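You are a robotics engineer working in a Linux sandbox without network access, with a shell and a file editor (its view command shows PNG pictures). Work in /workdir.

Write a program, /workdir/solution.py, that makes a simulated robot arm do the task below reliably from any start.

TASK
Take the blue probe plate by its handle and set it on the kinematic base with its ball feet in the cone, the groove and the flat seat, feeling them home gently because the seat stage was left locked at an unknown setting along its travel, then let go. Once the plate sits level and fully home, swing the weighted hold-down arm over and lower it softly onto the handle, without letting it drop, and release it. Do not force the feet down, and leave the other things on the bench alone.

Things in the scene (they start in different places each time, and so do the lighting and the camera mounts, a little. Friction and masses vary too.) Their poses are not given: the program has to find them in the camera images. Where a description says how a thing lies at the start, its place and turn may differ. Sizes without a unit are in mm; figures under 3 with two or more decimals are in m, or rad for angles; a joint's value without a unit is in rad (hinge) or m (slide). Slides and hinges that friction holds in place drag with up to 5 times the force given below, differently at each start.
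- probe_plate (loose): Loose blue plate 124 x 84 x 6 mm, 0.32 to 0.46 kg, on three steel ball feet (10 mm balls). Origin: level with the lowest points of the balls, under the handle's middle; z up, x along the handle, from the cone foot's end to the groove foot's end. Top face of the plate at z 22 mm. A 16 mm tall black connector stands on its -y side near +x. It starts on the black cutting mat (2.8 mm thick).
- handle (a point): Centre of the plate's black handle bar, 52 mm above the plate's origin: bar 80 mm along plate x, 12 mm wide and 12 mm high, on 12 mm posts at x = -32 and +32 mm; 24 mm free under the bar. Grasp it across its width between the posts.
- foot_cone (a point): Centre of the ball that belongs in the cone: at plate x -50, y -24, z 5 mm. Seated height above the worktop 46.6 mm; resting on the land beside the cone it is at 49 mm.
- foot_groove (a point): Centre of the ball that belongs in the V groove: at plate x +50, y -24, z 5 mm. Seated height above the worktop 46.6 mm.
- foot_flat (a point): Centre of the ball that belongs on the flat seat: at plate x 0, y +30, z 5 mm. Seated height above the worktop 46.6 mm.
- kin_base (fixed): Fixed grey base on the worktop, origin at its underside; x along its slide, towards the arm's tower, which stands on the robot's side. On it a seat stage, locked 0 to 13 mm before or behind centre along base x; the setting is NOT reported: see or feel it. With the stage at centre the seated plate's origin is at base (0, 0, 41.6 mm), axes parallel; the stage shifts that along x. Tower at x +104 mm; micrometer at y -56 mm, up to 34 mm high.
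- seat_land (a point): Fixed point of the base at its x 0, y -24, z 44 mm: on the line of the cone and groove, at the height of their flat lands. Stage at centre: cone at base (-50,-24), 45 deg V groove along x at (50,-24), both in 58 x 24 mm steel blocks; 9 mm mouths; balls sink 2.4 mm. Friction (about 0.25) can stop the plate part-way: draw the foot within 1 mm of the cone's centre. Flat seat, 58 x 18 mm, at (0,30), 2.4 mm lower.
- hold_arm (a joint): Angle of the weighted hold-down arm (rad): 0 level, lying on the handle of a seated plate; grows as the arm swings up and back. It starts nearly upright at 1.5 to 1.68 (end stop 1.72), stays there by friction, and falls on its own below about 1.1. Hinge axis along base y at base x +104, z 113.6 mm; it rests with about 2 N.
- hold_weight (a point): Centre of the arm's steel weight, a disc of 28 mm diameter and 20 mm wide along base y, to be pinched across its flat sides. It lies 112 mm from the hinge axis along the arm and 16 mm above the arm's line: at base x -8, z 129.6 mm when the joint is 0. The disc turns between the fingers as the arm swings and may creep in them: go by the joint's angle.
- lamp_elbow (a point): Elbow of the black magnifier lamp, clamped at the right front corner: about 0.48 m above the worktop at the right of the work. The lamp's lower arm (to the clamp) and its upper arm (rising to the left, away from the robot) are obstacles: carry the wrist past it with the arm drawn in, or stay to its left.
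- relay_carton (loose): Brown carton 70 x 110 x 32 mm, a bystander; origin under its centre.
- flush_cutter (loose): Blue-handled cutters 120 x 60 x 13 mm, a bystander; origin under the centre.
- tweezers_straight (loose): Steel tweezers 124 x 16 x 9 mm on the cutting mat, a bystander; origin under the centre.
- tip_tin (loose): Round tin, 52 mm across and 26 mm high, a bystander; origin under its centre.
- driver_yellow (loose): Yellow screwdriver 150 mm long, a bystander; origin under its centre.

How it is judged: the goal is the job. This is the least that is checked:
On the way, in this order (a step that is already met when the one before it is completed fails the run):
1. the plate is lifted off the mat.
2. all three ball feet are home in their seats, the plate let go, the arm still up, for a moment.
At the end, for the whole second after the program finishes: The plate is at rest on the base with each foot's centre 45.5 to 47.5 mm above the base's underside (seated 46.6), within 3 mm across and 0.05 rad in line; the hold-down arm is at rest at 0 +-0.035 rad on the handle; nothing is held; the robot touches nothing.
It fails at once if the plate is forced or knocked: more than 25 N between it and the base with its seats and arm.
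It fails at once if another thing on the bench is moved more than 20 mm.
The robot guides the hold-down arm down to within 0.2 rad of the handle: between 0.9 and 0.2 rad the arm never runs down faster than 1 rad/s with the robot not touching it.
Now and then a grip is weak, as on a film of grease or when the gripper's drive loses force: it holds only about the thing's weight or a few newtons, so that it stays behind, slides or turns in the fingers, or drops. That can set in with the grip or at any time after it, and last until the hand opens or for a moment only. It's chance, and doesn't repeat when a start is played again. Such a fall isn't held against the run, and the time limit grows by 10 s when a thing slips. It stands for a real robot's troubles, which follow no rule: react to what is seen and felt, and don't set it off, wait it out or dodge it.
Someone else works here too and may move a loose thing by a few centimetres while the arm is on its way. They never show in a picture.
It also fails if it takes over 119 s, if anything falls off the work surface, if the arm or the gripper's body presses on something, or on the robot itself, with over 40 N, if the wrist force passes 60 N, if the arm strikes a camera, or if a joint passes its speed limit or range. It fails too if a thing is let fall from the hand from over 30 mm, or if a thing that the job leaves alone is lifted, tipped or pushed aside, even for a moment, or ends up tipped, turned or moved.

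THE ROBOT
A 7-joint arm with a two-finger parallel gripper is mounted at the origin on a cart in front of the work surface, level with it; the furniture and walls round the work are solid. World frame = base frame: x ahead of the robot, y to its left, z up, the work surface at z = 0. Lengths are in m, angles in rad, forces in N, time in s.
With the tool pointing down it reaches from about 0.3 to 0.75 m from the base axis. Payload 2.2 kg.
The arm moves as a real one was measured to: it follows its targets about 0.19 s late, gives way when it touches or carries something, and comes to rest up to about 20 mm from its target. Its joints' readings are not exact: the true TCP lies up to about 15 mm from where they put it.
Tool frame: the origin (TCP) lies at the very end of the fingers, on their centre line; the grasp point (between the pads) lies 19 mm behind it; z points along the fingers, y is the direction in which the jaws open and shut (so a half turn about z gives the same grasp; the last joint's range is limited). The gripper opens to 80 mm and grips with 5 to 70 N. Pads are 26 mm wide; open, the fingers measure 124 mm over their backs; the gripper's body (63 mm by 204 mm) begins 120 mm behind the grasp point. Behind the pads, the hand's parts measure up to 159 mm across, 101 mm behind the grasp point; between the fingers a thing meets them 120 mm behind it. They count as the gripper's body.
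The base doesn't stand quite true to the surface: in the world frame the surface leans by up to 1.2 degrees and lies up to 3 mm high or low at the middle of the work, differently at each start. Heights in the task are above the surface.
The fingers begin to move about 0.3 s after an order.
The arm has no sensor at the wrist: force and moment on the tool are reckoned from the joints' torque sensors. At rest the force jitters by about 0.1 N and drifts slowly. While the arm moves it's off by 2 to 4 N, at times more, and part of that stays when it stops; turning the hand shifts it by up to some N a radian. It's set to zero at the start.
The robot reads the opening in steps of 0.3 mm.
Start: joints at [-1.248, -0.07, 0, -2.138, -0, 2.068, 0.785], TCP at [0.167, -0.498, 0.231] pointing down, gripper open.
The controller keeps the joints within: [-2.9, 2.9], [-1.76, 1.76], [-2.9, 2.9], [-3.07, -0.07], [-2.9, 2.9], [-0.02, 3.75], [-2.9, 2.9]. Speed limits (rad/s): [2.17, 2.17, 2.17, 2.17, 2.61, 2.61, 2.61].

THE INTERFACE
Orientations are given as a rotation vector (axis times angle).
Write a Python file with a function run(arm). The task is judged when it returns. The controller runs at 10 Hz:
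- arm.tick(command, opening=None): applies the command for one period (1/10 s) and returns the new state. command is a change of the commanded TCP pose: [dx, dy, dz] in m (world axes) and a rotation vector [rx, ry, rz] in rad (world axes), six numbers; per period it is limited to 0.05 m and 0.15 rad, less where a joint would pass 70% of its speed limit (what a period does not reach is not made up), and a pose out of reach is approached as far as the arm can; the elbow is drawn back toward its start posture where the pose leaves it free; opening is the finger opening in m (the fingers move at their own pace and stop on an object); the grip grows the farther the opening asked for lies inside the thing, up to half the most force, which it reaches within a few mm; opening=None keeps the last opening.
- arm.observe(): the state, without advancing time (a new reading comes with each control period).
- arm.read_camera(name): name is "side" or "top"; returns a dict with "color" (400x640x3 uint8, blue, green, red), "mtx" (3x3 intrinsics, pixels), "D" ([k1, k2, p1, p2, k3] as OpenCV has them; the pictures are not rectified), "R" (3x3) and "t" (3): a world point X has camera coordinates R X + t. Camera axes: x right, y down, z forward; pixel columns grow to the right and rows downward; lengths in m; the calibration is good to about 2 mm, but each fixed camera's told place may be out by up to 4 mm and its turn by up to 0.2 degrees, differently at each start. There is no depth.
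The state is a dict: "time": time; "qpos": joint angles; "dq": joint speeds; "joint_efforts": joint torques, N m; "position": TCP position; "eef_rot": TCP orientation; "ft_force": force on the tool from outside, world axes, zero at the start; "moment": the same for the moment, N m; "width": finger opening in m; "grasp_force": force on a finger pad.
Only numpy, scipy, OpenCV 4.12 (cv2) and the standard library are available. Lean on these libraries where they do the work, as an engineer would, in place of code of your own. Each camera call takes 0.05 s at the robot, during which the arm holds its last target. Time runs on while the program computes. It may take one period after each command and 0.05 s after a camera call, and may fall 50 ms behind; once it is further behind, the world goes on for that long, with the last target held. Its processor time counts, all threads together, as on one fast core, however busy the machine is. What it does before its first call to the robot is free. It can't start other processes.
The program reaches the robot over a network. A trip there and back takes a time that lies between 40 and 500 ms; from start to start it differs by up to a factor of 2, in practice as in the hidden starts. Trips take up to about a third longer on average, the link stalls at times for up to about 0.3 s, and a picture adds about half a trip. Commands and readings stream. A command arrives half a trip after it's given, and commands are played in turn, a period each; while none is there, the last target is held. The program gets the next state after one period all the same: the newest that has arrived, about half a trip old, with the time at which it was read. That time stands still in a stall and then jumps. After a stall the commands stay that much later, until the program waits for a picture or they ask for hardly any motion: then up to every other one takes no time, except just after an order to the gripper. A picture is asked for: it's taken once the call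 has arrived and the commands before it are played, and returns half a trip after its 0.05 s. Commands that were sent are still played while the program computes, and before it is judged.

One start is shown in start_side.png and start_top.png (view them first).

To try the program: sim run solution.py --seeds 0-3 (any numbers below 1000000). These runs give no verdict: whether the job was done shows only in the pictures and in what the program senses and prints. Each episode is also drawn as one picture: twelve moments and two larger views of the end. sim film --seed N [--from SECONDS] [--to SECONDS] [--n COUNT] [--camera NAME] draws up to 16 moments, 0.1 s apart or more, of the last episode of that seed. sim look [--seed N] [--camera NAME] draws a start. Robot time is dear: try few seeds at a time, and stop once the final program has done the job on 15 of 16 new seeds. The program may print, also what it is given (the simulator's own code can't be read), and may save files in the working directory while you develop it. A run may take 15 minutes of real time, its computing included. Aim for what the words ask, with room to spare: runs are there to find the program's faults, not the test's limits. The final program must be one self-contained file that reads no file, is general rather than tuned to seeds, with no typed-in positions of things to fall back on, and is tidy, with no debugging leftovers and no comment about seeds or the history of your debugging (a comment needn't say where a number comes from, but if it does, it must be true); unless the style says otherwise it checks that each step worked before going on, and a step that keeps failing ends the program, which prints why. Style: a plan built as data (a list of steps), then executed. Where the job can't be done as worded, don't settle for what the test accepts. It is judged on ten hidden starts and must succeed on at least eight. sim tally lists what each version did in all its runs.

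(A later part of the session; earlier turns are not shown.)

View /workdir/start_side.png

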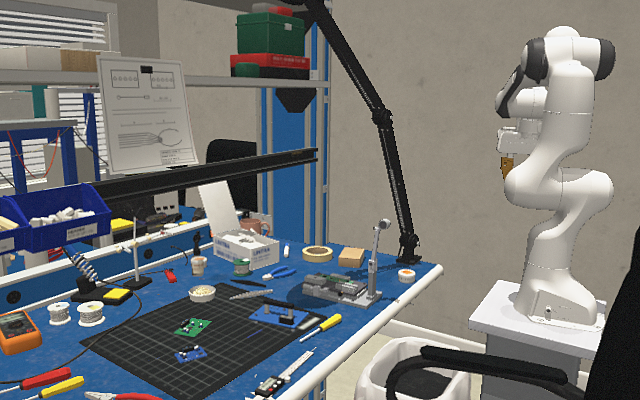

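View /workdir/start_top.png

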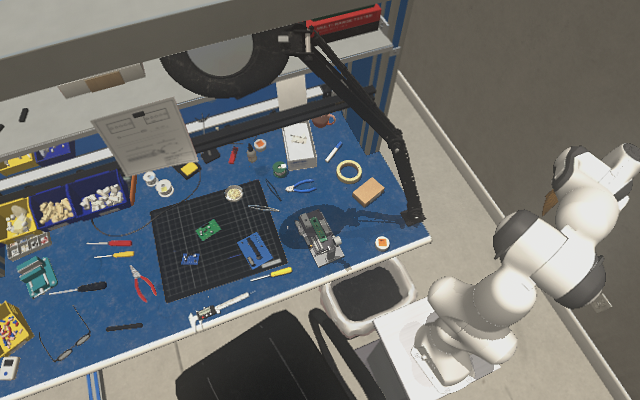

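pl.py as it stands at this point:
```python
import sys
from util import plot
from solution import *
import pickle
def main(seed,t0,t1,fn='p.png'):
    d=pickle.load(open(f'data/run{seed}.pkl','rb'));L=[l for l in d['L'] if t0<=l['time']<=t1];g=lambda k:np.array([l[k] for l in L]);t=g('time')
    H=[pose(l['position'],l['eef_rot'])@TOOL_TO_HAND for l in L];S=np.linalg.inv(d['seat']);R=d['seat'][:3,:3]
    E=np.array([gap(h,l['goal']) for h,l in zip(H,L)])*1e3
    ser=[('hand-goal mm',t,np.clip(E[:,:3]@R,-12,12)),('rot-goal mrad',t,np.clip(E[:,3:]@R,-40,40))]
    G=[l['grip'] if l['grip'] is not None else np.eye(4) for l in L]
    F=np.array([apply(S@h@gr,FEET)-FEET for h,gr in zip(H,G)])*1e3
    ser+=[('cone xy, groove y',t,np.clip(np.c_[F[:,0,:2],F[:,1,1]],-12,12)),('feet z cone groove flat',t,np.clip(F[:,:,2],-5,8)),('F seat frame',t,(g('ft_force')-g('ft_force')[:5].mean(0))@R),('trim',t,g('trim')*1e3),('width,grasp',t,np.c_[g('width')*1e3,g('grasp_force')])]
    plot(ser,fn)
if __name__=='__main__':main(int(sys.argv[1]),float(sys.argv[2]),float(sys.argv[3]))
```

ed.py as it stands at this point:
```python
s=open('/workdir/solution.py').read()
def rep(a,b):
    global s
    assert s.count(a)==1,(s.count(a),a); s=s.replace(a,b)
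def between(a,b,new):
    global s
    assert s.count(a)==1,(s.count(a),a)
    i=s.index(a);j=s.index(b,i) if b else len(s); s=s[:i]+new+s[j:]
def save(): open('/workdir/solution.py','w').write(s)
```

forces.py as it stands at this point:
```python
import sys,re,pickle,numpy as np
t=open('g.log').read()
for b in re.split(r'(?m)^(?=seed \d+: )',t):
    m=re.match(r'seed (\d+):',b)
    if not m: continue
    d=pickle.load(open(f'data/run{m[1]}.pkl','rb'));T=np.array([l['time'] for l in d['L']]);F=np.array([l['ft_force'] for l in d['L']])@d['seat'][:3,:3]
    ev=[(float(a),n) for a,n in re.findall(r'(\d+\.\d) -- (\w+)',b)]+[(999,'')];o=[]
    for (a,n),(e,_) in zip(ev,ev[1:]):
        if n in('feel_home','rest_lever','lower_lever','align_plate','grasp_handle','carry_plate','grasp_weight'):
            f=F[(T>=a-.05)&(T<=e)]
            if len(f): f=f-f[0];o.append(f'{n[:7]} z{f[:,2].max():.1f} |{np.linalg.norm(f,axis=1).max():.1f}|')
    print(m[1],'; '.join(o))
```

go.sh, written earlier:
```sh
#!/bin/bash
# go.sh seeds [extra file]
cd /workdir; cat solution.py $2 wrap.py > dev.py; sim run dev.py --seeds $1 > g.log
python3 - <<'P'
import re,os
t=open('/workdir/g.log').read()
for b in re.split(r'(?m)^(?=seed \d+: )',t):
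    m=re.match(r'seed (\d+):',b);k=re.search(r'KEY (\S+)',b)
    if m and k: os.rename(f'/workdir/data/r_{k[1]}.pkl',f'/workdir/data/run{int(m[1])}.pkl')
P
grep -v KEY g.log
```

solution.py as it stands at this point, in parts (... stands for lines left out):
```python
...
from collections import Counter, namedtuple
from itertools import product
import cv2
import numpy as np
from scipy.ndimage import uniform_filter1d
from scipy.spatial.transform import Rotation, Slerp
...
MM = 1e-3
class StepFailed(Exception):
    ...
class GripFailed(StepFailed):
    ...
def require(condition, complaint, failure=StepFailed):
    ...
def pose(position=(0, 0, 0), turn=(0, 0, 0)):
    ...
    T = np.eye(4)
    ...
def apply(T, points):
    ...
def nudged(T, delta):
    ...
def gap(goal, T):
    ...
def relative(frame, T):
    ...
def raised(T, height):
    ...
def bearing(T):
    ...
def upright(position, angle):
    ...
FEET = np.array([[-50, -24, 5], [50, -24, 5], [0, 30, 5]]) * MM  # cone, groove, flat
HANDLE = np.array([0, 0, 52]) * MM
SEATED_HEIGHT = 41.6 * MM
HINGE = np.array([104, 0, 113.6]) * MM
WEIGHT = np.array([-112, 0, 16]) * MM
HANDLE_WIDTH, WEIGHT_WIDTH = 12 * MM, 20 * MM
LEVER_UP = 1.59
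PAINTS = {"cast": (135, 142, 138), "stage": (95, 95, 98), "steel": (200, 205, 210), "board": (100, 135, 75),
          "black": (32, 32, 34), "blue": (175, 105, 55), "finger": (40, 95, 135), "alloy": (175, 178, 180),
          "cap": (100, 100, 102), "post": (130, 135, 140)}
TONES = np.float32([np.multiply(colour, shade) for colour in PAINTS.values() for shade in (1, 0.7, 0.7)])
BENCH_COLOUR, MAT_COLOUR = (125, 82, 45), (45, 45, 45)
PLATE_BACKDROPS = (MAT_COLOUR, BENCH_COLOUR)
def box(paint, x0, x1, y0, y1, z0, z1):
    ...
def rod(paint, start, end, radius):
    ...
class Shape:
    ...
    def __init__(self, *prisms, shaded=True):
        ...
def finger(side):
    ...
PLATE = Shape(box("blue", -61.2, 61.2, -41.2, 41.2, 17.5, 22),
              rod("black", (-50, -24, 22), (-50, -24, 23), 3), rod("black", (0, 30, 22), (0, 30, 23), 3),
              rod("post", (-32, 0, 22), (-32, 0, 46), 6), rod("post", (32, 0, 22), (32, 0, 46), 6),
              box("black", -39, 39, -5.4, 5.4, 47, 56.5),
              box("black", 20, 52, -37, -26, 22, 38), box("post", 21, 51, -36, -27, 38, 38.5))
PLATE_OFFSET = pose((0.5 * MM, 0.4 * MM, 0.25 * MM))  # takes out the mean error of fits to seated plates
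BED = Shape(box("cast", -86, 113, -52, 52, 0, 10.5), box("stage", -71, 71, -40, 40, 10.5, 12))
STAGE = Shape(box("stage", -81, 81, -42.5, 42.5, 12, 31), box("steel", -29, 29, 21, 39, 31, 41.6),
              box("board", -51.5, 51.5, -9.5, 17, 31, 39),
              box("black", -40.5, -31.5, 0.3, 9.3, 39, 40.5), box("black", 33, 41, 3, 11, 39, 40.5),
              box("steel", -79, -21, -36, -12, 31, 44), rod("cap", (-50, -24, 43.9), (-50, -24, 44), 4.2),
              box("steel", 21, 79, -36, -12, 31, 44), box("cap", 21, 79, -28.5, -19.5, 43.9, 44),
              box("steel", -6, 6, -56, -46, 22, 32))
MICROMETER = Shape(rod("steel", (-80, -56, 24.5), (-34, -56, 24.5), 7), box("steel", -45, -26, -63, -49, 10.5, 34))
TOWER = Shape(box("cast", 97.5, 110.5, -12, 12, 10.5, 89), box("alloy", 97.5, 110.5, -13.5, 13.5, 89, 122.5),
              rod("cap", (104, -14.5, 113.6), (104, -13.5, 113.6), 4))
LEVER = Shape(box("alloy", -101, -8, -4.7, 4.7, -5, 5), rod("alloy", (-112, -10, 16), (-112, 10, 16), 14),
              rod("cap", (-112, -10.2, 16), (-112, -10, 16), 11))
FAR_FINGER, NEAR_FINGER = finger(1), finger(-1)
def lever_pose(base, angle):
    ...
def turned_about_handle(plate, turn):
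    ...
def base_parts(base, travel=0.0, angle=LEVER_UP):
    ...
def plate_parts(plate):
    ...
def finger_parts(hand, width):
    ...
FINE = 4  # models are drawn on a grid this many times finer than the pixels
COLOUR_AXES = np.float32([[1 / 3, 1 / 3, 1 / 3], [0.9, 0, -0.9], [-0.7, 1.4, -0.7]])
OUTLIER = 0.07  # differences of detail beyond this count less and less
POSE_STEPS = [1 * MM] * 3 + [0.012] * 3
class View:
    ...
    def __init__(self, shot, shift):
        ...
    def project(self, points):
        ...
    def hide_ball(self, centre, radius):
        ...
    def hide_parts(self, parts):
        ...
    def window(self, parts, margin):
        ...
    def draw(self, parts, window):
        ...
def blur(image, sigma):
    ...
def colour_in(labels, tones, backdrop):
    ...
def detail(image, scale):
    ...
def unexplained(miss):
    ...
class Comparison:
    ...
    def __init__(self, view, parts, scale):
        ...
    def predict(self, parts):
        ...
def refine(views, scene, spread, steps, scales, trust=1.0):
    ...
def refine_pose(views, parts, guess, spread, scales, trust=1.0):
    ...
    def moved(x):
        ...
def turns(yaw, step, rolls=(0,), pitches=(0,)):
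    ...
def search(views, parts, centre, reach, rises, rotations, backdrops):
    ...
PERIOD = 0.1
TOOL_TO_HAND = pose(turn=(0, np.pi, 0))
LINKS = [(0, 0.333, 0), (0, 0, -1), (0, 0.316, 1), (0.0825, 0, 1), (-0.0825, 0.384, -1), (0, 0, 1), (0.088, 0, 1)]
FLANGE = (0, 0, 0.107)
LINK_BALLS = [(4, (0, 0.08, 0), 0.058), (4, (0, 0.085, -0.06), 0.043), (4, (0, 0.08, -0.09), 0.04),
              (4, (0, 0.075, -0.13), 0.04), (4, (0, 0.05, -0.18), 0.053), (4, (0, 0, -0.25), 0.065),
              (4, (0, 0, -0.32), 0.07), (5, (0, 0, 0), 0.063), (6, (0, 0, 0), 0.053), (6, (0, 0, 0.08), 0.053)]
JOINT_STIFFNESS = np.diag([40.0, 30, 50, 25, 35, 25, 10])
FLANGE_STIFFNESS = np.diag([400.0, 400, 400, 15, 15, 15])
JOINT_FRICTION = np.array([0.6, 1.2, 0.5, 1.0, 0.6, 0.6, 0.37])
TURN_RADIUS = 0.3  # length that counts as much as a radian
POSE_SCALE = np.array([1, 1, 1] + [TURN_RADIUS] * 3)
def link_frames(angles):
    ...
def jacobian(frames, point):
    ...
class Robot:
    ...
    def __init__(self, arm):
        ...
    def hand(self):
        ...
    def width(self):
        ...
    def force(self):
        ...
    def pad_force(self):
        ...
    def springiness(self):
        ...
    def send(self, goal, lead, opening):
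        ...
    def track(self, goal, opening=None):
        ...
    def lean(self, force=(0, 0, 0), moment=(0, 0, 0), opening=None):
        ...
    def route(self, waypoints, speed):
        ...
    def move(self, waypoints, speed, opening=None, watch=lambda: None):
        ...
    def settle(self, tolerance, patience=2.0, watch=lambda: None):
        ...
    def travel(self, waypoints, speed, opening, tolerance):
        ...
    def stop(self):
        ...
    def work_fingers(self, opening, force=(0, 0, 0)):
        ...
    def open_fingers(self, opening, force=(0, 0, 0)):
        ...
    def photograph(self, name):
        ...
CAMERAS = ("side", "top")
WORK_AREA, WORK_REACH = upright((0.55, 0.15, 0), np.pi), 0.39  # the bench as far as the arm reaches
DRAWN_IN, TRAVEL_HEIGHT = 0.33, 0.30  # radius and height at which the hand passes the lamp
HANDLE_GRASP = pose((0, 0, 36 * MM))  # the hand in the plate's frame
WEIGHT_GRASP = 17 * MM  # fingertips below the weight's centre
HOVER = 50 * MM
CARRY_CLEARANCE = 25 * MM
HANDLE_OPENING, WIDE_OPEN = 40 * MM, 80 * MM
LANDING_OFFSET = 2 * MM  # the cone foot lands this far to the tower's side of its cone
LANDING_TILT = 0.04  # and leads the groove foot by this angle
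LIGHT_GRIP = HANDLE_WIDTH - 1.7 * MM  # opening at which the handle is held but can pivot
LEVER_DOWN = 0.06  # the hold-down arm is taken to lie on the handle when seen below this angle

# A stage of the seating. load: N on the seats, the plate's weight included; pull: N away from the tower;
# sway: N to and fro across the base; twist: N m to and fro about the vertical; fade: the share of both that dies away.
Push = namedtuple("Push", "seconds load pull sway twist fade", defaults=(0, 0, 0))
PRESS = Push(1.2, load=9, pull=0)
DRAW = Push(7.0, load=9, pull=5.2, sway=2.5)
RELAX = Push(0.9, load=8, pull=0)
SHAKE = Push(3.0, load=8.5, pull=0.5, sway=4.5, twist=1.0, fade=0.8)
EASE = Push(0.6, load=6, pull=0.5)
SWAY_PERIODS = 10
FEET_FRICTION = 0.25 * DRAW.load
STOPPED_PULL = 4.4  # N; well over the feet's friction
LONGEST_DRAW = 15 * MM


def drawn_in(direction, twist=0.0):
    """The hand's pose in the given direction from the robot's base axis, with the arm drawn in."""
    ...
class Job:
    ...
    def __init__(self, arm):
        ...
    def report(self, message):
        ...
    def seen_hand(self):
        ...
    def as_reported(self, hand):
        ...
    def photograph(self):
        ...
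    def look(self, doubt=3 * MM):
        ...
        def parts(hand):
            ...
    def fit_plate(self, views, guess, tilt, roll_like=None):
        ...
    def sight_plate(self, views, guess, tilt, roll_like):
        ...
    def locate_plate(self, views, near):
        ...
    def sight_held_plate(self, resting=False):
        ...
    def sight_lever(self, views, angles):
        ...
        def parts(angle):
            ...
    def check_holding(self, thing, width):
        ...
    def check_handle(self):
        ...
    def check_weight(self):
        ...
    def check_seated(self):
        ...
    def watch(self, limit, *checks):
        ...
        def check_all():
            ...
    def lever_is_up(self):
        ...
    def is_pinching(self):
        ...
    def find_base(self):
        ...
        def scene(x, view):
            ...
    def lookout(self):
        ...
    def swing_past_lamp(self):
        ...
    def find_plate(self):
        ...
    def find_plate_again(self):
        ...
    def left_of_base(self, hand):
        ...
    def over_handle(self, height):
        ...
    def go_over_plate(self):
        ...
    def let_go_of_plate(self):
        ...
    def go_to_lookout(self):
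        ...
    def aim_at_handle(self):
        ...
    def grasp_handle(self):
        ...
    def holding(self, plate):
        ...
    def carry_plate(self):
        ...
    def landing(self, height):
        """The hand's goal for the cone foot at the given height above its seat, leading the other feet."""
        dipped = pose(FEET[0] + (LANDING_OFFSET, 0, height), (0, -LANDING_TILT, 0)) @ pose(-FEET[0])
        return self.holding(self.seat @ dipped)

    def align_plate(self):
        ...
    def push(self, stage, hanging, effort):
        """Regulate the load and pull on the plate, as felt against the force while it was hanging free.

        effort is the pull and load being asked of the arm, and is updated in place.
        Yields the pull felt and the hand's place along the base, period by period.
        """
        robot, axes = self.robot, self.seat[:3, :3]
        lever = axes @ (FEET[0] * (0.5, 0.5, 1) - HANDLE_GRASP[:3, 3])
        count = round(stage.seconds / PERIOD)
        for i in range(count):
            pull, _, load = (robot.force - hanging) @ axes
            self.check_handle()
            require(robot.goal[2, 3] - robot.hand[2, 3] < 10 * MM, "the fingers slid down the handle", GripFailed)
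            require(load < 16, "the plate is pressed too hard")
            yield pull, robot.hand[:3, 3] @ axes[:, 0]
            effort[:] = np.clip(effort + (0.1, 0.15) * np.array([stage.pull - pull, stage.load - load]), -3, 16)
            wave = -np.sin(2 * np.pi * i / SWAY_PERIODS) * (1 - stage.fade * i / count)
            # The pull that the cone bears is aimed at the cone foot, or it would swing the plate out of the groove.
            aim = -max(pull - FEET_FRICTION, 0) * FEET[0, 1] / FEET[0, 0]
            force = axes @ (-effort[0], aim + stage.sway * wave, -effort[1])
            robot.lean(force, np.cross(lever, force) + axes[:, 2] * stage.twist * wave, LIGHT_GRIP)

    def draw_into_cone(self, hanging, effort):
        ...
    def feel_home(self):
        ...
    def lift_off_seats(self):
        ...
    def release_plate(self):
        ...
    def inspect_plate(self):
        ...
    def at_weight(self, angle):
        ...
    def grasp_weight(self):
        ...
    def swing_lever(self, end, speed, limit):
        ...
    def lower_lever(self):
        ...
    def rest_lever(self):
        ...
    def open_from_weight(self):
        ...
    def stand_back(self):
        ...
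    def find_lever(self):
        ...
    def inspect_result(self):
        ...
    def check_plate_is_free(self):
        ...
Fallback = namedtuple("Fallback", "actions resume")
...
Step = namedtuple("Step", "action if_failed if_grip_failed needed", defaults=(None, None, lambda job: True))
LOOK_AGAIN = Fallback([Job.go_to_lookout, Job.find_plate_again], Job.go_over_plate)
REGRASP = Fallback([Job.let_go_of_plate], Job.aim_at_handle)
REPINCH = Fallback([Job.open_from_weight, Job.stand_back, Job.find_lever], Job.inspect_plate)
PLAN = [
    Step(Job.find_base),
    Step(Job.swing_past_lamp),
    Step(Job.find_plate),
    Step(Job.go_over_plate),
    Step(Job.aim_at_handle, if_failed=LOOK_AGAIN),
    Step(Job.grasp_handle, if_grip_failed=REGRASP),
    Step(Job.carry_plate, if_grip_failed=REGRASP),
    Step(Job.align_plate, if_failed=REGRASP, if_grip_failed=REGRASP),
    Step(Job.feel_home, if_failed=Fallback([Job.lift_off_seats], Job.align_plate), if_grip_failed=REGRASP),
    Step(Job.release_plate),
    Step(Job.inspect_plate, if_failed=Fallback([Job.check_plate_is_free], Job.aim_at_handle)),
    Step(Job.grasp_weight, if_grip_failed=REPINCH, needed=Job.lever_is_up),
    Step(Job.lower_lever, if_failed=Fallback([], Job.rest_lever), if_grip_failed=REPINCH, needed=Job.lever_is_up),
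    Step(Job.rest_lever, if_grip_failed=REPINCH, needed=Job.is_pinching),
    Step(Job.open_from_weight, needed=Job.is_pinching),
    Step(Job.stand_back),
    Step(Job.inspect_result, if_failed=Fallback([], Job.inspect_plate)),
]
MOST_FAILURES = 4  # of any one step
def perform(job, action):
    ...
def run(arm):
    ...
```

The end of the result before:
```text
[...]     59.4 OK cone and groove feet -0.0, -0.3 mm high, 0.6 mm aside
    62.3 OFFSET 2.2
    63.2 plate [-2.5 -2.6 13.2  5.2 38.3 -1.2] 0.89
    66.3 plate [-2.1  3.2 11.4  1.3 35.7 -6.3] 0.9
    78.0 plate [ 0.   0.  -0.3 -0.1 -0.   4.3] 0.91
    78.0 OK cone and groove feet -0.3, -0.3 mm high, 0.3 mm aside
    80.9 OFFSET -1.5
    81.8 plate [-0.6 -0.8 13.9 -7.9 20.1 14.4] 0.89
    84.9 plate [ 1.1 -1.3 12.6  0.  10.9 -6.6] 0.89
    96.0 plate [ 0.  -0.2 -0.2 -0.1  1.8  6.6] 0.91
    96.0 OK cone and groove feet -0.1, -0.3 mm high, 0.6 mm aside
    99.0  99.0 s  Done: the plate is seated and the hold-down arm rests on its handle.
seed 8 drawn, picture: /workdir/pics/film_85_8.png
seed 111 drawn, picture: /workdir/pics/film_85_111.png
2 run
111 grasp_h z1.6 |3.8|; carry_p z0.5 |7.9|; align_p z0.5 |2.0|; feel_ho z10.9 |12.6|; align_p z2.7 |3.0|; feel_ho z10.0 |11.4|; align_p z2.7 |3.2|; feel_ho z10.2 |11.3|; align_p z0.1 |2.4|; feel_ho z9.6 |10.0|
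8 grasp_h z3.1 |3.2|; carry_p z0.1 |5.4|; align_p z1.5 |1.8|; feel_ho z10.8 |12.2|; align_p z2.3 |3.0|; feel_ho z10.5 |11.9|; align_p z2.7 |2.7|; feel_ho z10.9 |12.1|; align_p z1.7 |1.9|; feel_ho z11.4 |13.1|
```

```bash
cd /workdir && python3 pl.py 111 44.5 54 && cp p.png p1.png && python3 pl.py 111 63 72.5 && cp p.png p2.png && python3 pl.py 111 81 87 && python3 -c "
import cv2,numpy as np
a=[cv2.imread(f) for f in ('p1.png','p2.png','p.png')]
cv2.imwrite('v.png',np.vstack([np.vstack([i[0:440],i[880:1100]]) for i in a]))"
```

View /workdir/v.png

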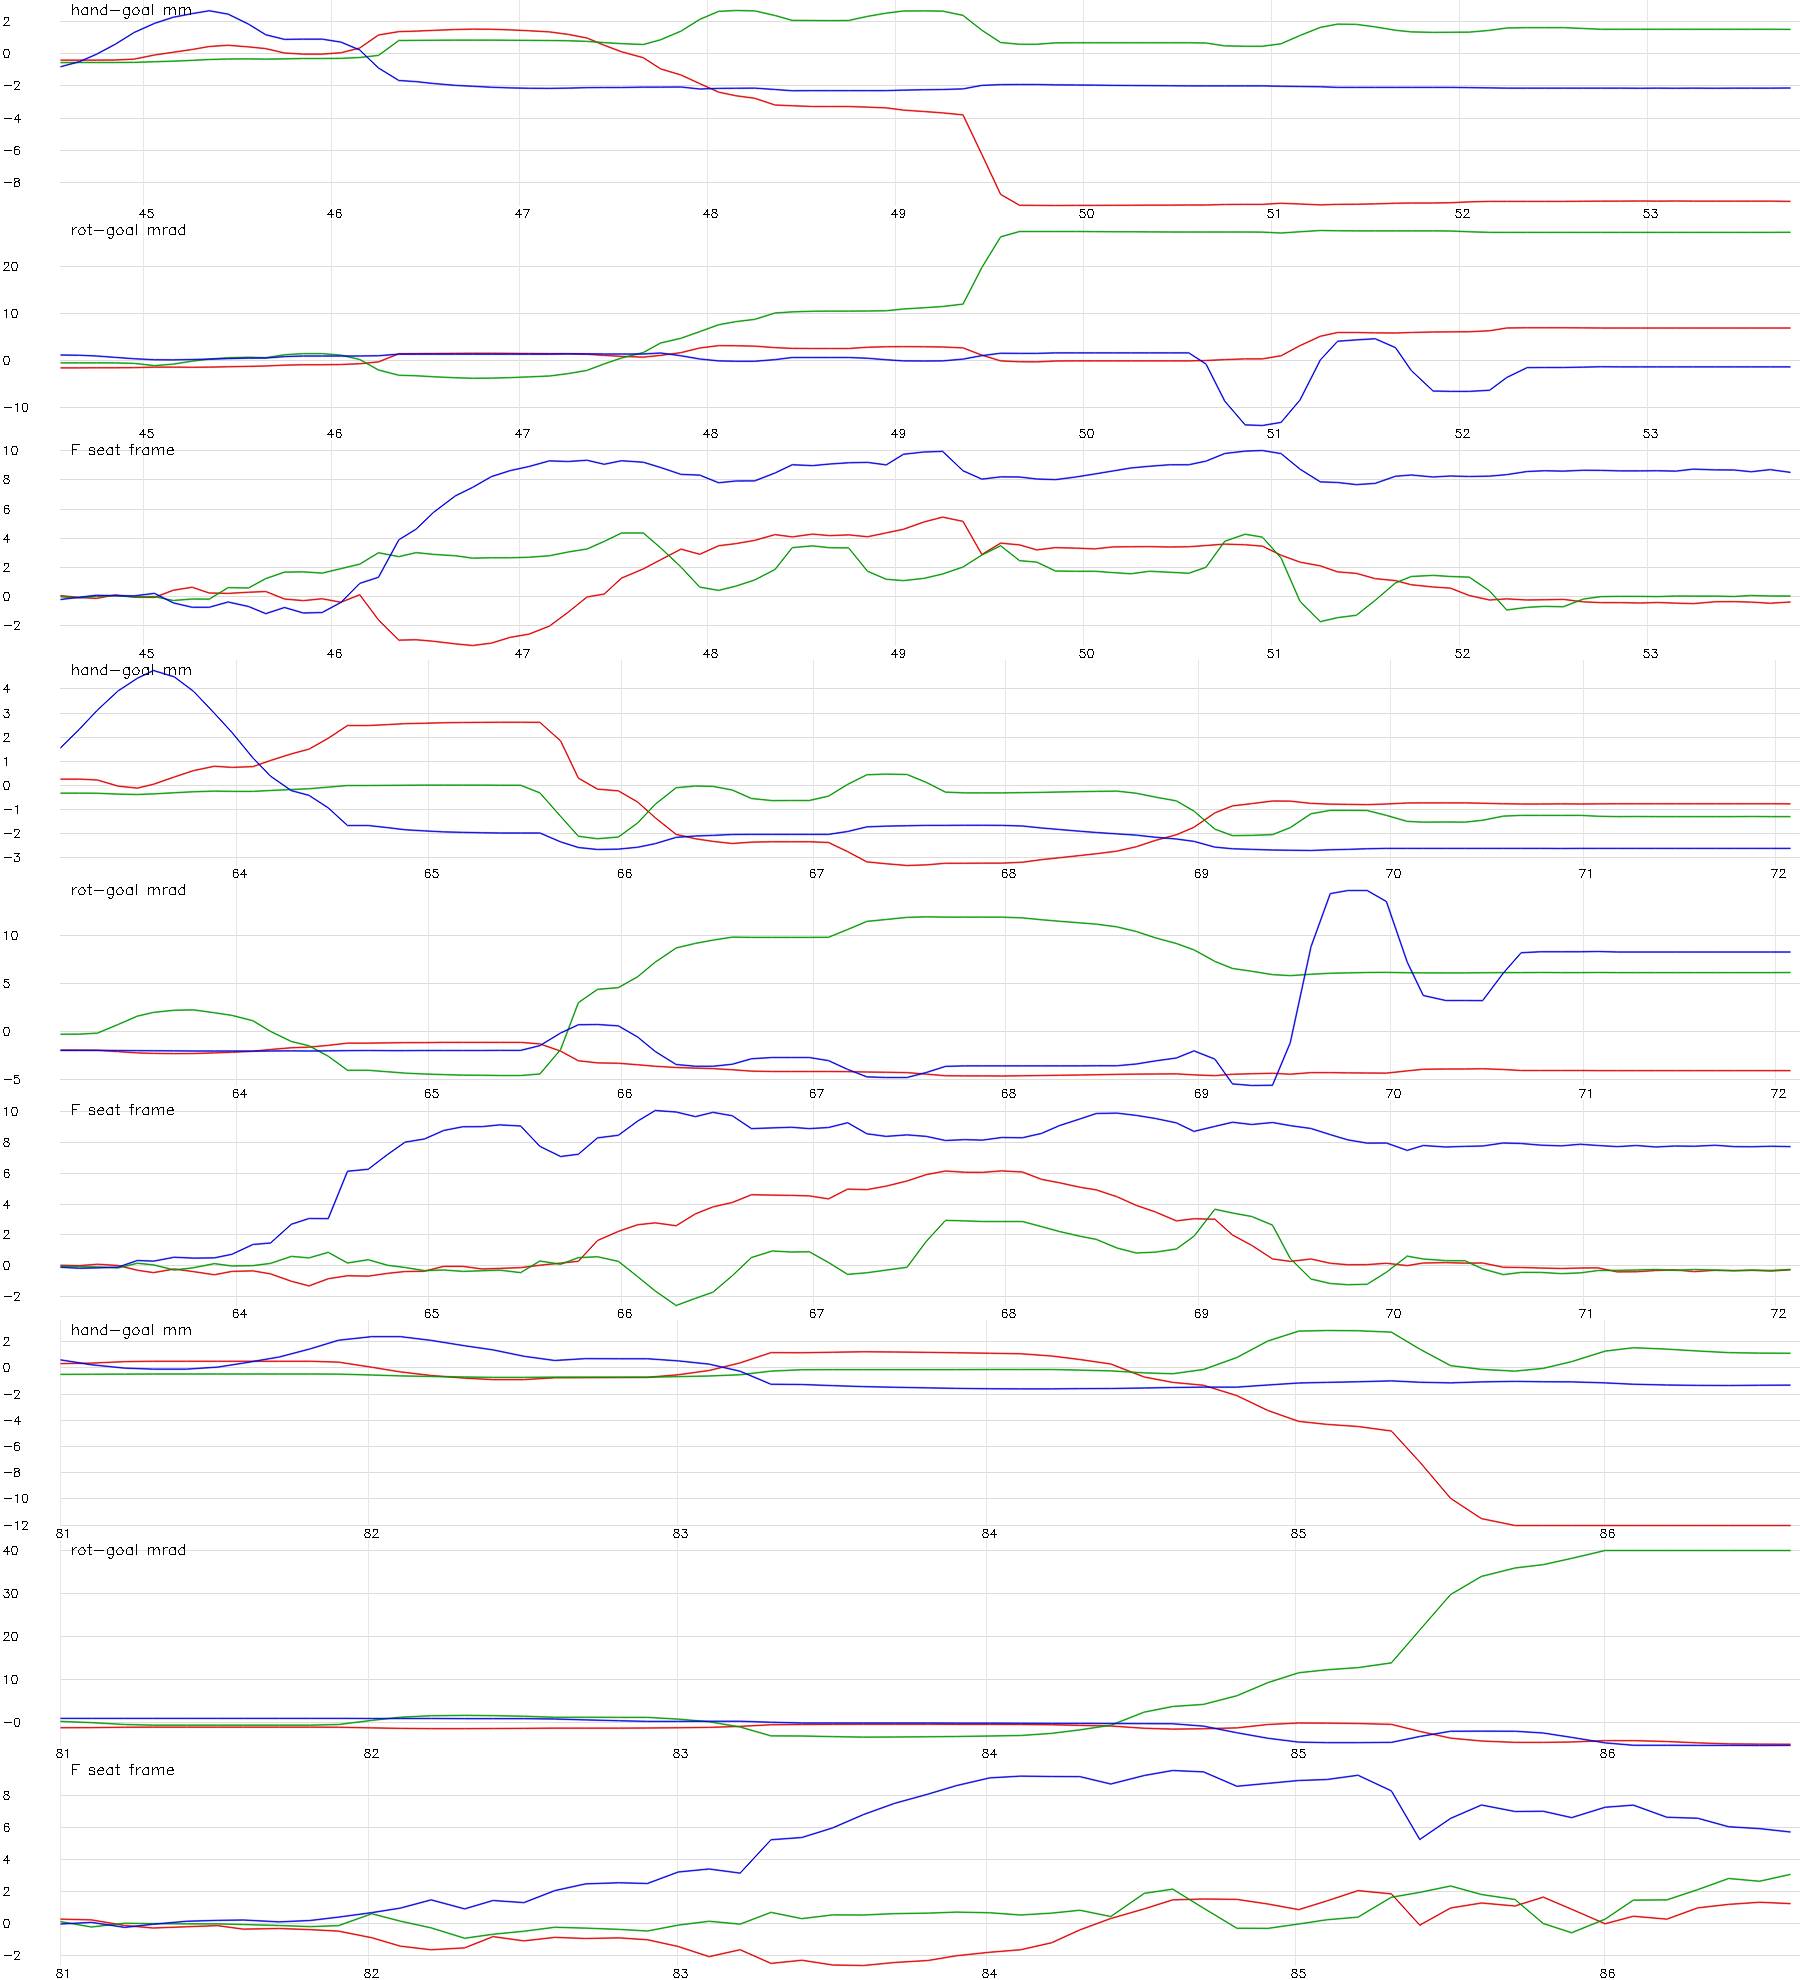

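```bash
cd /workdir && cat > e4.py <<'E'
from ed import rep,between,save
rep('''LANDING_TILT = 0.04  # and leads the groove foot by this angle
''','''LANDING_PITCH, LANDING_ROLL = 0.04, 0.015  # and leads the groove foot and the flat foot by these angles
''')
between('# A stage of the seating.','SWAY_PERIODS = 10','''# A stage of the seating. load: N on the seats, the plate's weight included; pull: N away from the tower;
# sway: N to and fro across the base; twist: N m to and fro about the vertical; fade: the share of both that dies away;
# pitch: the angle by which the hand turns to bring the groove foot down.
Push = namedtuple("Push", "seconds load pull sway twist fade pitch", defaults=(0, 0, 0, 0))
PRESS = Push(1.2, load=9, pull=0)
DRAW = Push(7.0, load=9, pull=5.2, sway=2.5)
RELAX = Push(0.9, load=8, pull=0)
SHAKE = Push(3.0, load=8.5, pull=0.5, sway=4.5, twist=1.0, fade=0.8, pitch=LANDING_PITCH)
EASE = Push(0.6, load=6, pull=0.5)
''')
rep('''        dipped = pose(FEET[0] + (LANDING_OFFSET, 0, height), (0, -LANDING_TILT, 0)) @ pose(-FEET[0])''',
'''        dipped = pose(FEET[0] + (LANDING_OFFSET, 0, height), (LANDING_ROLL, -LANDING_PITCH, 0)) @ pose(-FEET[0])''')
rep('''            robot.lean(force, np.cross''','''            robot.goal = robot.goal @ pose(turn=(0, stage.pitch / count, 0))
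            robot.lean(force, np.cross''')
save()
E
python3 e4.py; awk 'length>120{print FILENAME": "FNR}' solution.py
(cat xs.py; echo "OFFS=[-1.5,2.2,-2.2,1.5]") > xi.py; ./go.sh 111,14 xi.py | grep -vE " -- "; python3 forces.py
```

```text
seed 111: ran (92.44 s, 4.01 s of it while the program computed)
  peaks (forces smoothed over 0.04 s; joint_speed as a share of its limit): {'wrist_N': 12.01, 'joint_speed': 0.5}
  printed:
    6.8 plate [  -8.  -275.5  -38.5   -1.    -0.2  118.8] 0.91
    11.4 plate [  -8.2 -276.1  -38.6  -12.8    4.8  128.2] 0.91
    19.7 OFFSET -1.5
    20.6 plate [ 0.1  2.7 25.2  2.2 -6.8  6. ] 0.9
    24.1 plate [  2.5  -1.9  11.4  14.1 -52.   -2. ] 0.88
    35.5 plate [ 0.4  0.3 -0.8 -0.1 -6.4  5.4] 0.9
    35.5 OK cone and groove feet -1.1, -0.4 mm high, 0.6 mm aside
    38.7 OFFSET 2.2
    39.6 plate [  2.8  -2.7  17.   16.5 -40.9 -14. ] 0.88
    42.1 plate [  2.2   2.9  12.2  16.1 -44.    1. ] 0.87
    53.2 plate [ 0.3  0.3 -0.7 -0.1 -7.6  2.8] 0.9
    53.2 OK cone and groove feet -1.1, -0.4 mm high, 0.4 mm aside
    56.4 OFFSET -2.2
    57.4 plate [  2.    1.2  16.1  12.5 -47.5  -8.7] 0.89
    60.2 plate [  2.6  -2.8  12.9  12.6 -45.1   4.2] 0.88
    67.6 plate [-19.5   0.7  -0.2  -0.1   7.1   7.5] 0.9
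    67.6 FAIL the cone did not stop its foot
    71.0 OFFSET 1.5
    71.9 plate [  2.5  -1.2  15.1  22.3 -38.8  -7.7] 0.86
    75.0 plate [  2.5   1.7  12.6  15.7 -43.4   6.6] 0.87
    88.0 plate [ 0.4  0.3 -0.7 -0.1 -7.1  2.7] 0.9
    88.0 OK cone and groove feet -1.1, -0.4 mm high, 0.5 mm aside
    90.9  90.9 s  Done: the plate is seated and the hold-down arm rests on its handle.
seed 14: ran (99.95 s, 4.02 s of it while the program computed)
  peaks (forces smoothed over 0.04 s; joint_speed as a share of its limit): {'wrist_N': 10.59, 'joint_speed': 0.5}
  printed:
    6.9 plate [  47.4 -200.   -38.    12.7   -8.1 -570. ] 0.88
    11.6 plate [  46.4 -200.4  -38.1   -3.4    4.5 -557.6] 0.86
    20.5 OFFSET -1.5
    21.4 plate [ 0.5 -4.1 25.1 -8.7 -0.3  2.8] 0.83
    25.0 plate [  1.2  -2.   11.4  17.  -46.    8.1] 0.85
    36.5 plate [ 0.  -0.4 -0.3 -0.1  1.7 10.4] 0.87
    36.5 OK cone and groove feet -0.2, -0.3 mm high, 0.9 mm aside
    40.1 OFFSET 2.2
    41.0 plate [  1.   -1.7  14.1  18.7 -28.2  -7.9] 0.84
    43.9 plate [  2.2   2.5  12.7  15.7 -40.4  -3.6] 0.84
    56.1 plate [ 0.2 -0.5 -0.2 -0.1 -3.6  7.4] 0.87
    56.1 OK cone and groove feet -0.3, +0.0 mm high, 0.9 mm aside
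    59.0 OFFSET -2.2
    59.9 plate [  1.5  -0.6  15.2  11.  -37.1  12.6] 0.86
    62.9 plate [  2.2  -1.8  11.2  12.8 -43.5  -4.9] 0.84
    75.5 plate [ 0.2 -0.5 -0.2 -0.  -4.4  6. ] 0.87
    75.5 OK cone and groove feet -0.4, +0.0 mm high, 0.8 mm aside
    78.9 OFFSET 1.5
    79.9 plate [  2.4  -3.6  14.3  17.3 -69.4  -6.2] 0.84
    83.1 plate [  3.1   0.5  13.5  10.1 -20.7   4.8] 0.85
    95.1 plate [ 0.  -0.1 -0.2 -0.1 -3.8  7.4] 0.87
    95.1 OK cone and groove feet -0.4, -0.0 mm high, 0.5 mm aside
    98.4  98.4 s  Done: the plate is seated and the hold-down arm rests on its handle.
seed 14 drawn, picture: /workdir/pics/film_87_14.png
seed 111 drawn, picture: /workdir/pics/film_87_111.png
2 run
111 grasp_h z1.3 |4.3|; carry_p z0.7 |8.1|; align_p z0.2 |1.8|; feel_ho z11.2 |13.4|; align_p z2.2 |2.4|; feel_ho z11.5 |13.1|; align_p z1.8 |2.0|; feel_ho z9.5 |10.0|; align_p z0.7 |1.5|; feel_ho z11.7 |13.8|
14 grasp_h z2.3 |3.4|; carry_p z0.6 |7.1|; align_p z2.5 |3.0|; feel_ho z10.6 |12.0|; align_p z0.9 |2.7|; feel_ho z11.6 |13.0|; align_p z3.4 |3.6|; feel_ho z10.9 |13.5|; align_p z2.5 |2.6|; feel_ho z11.6 |12.0|
```

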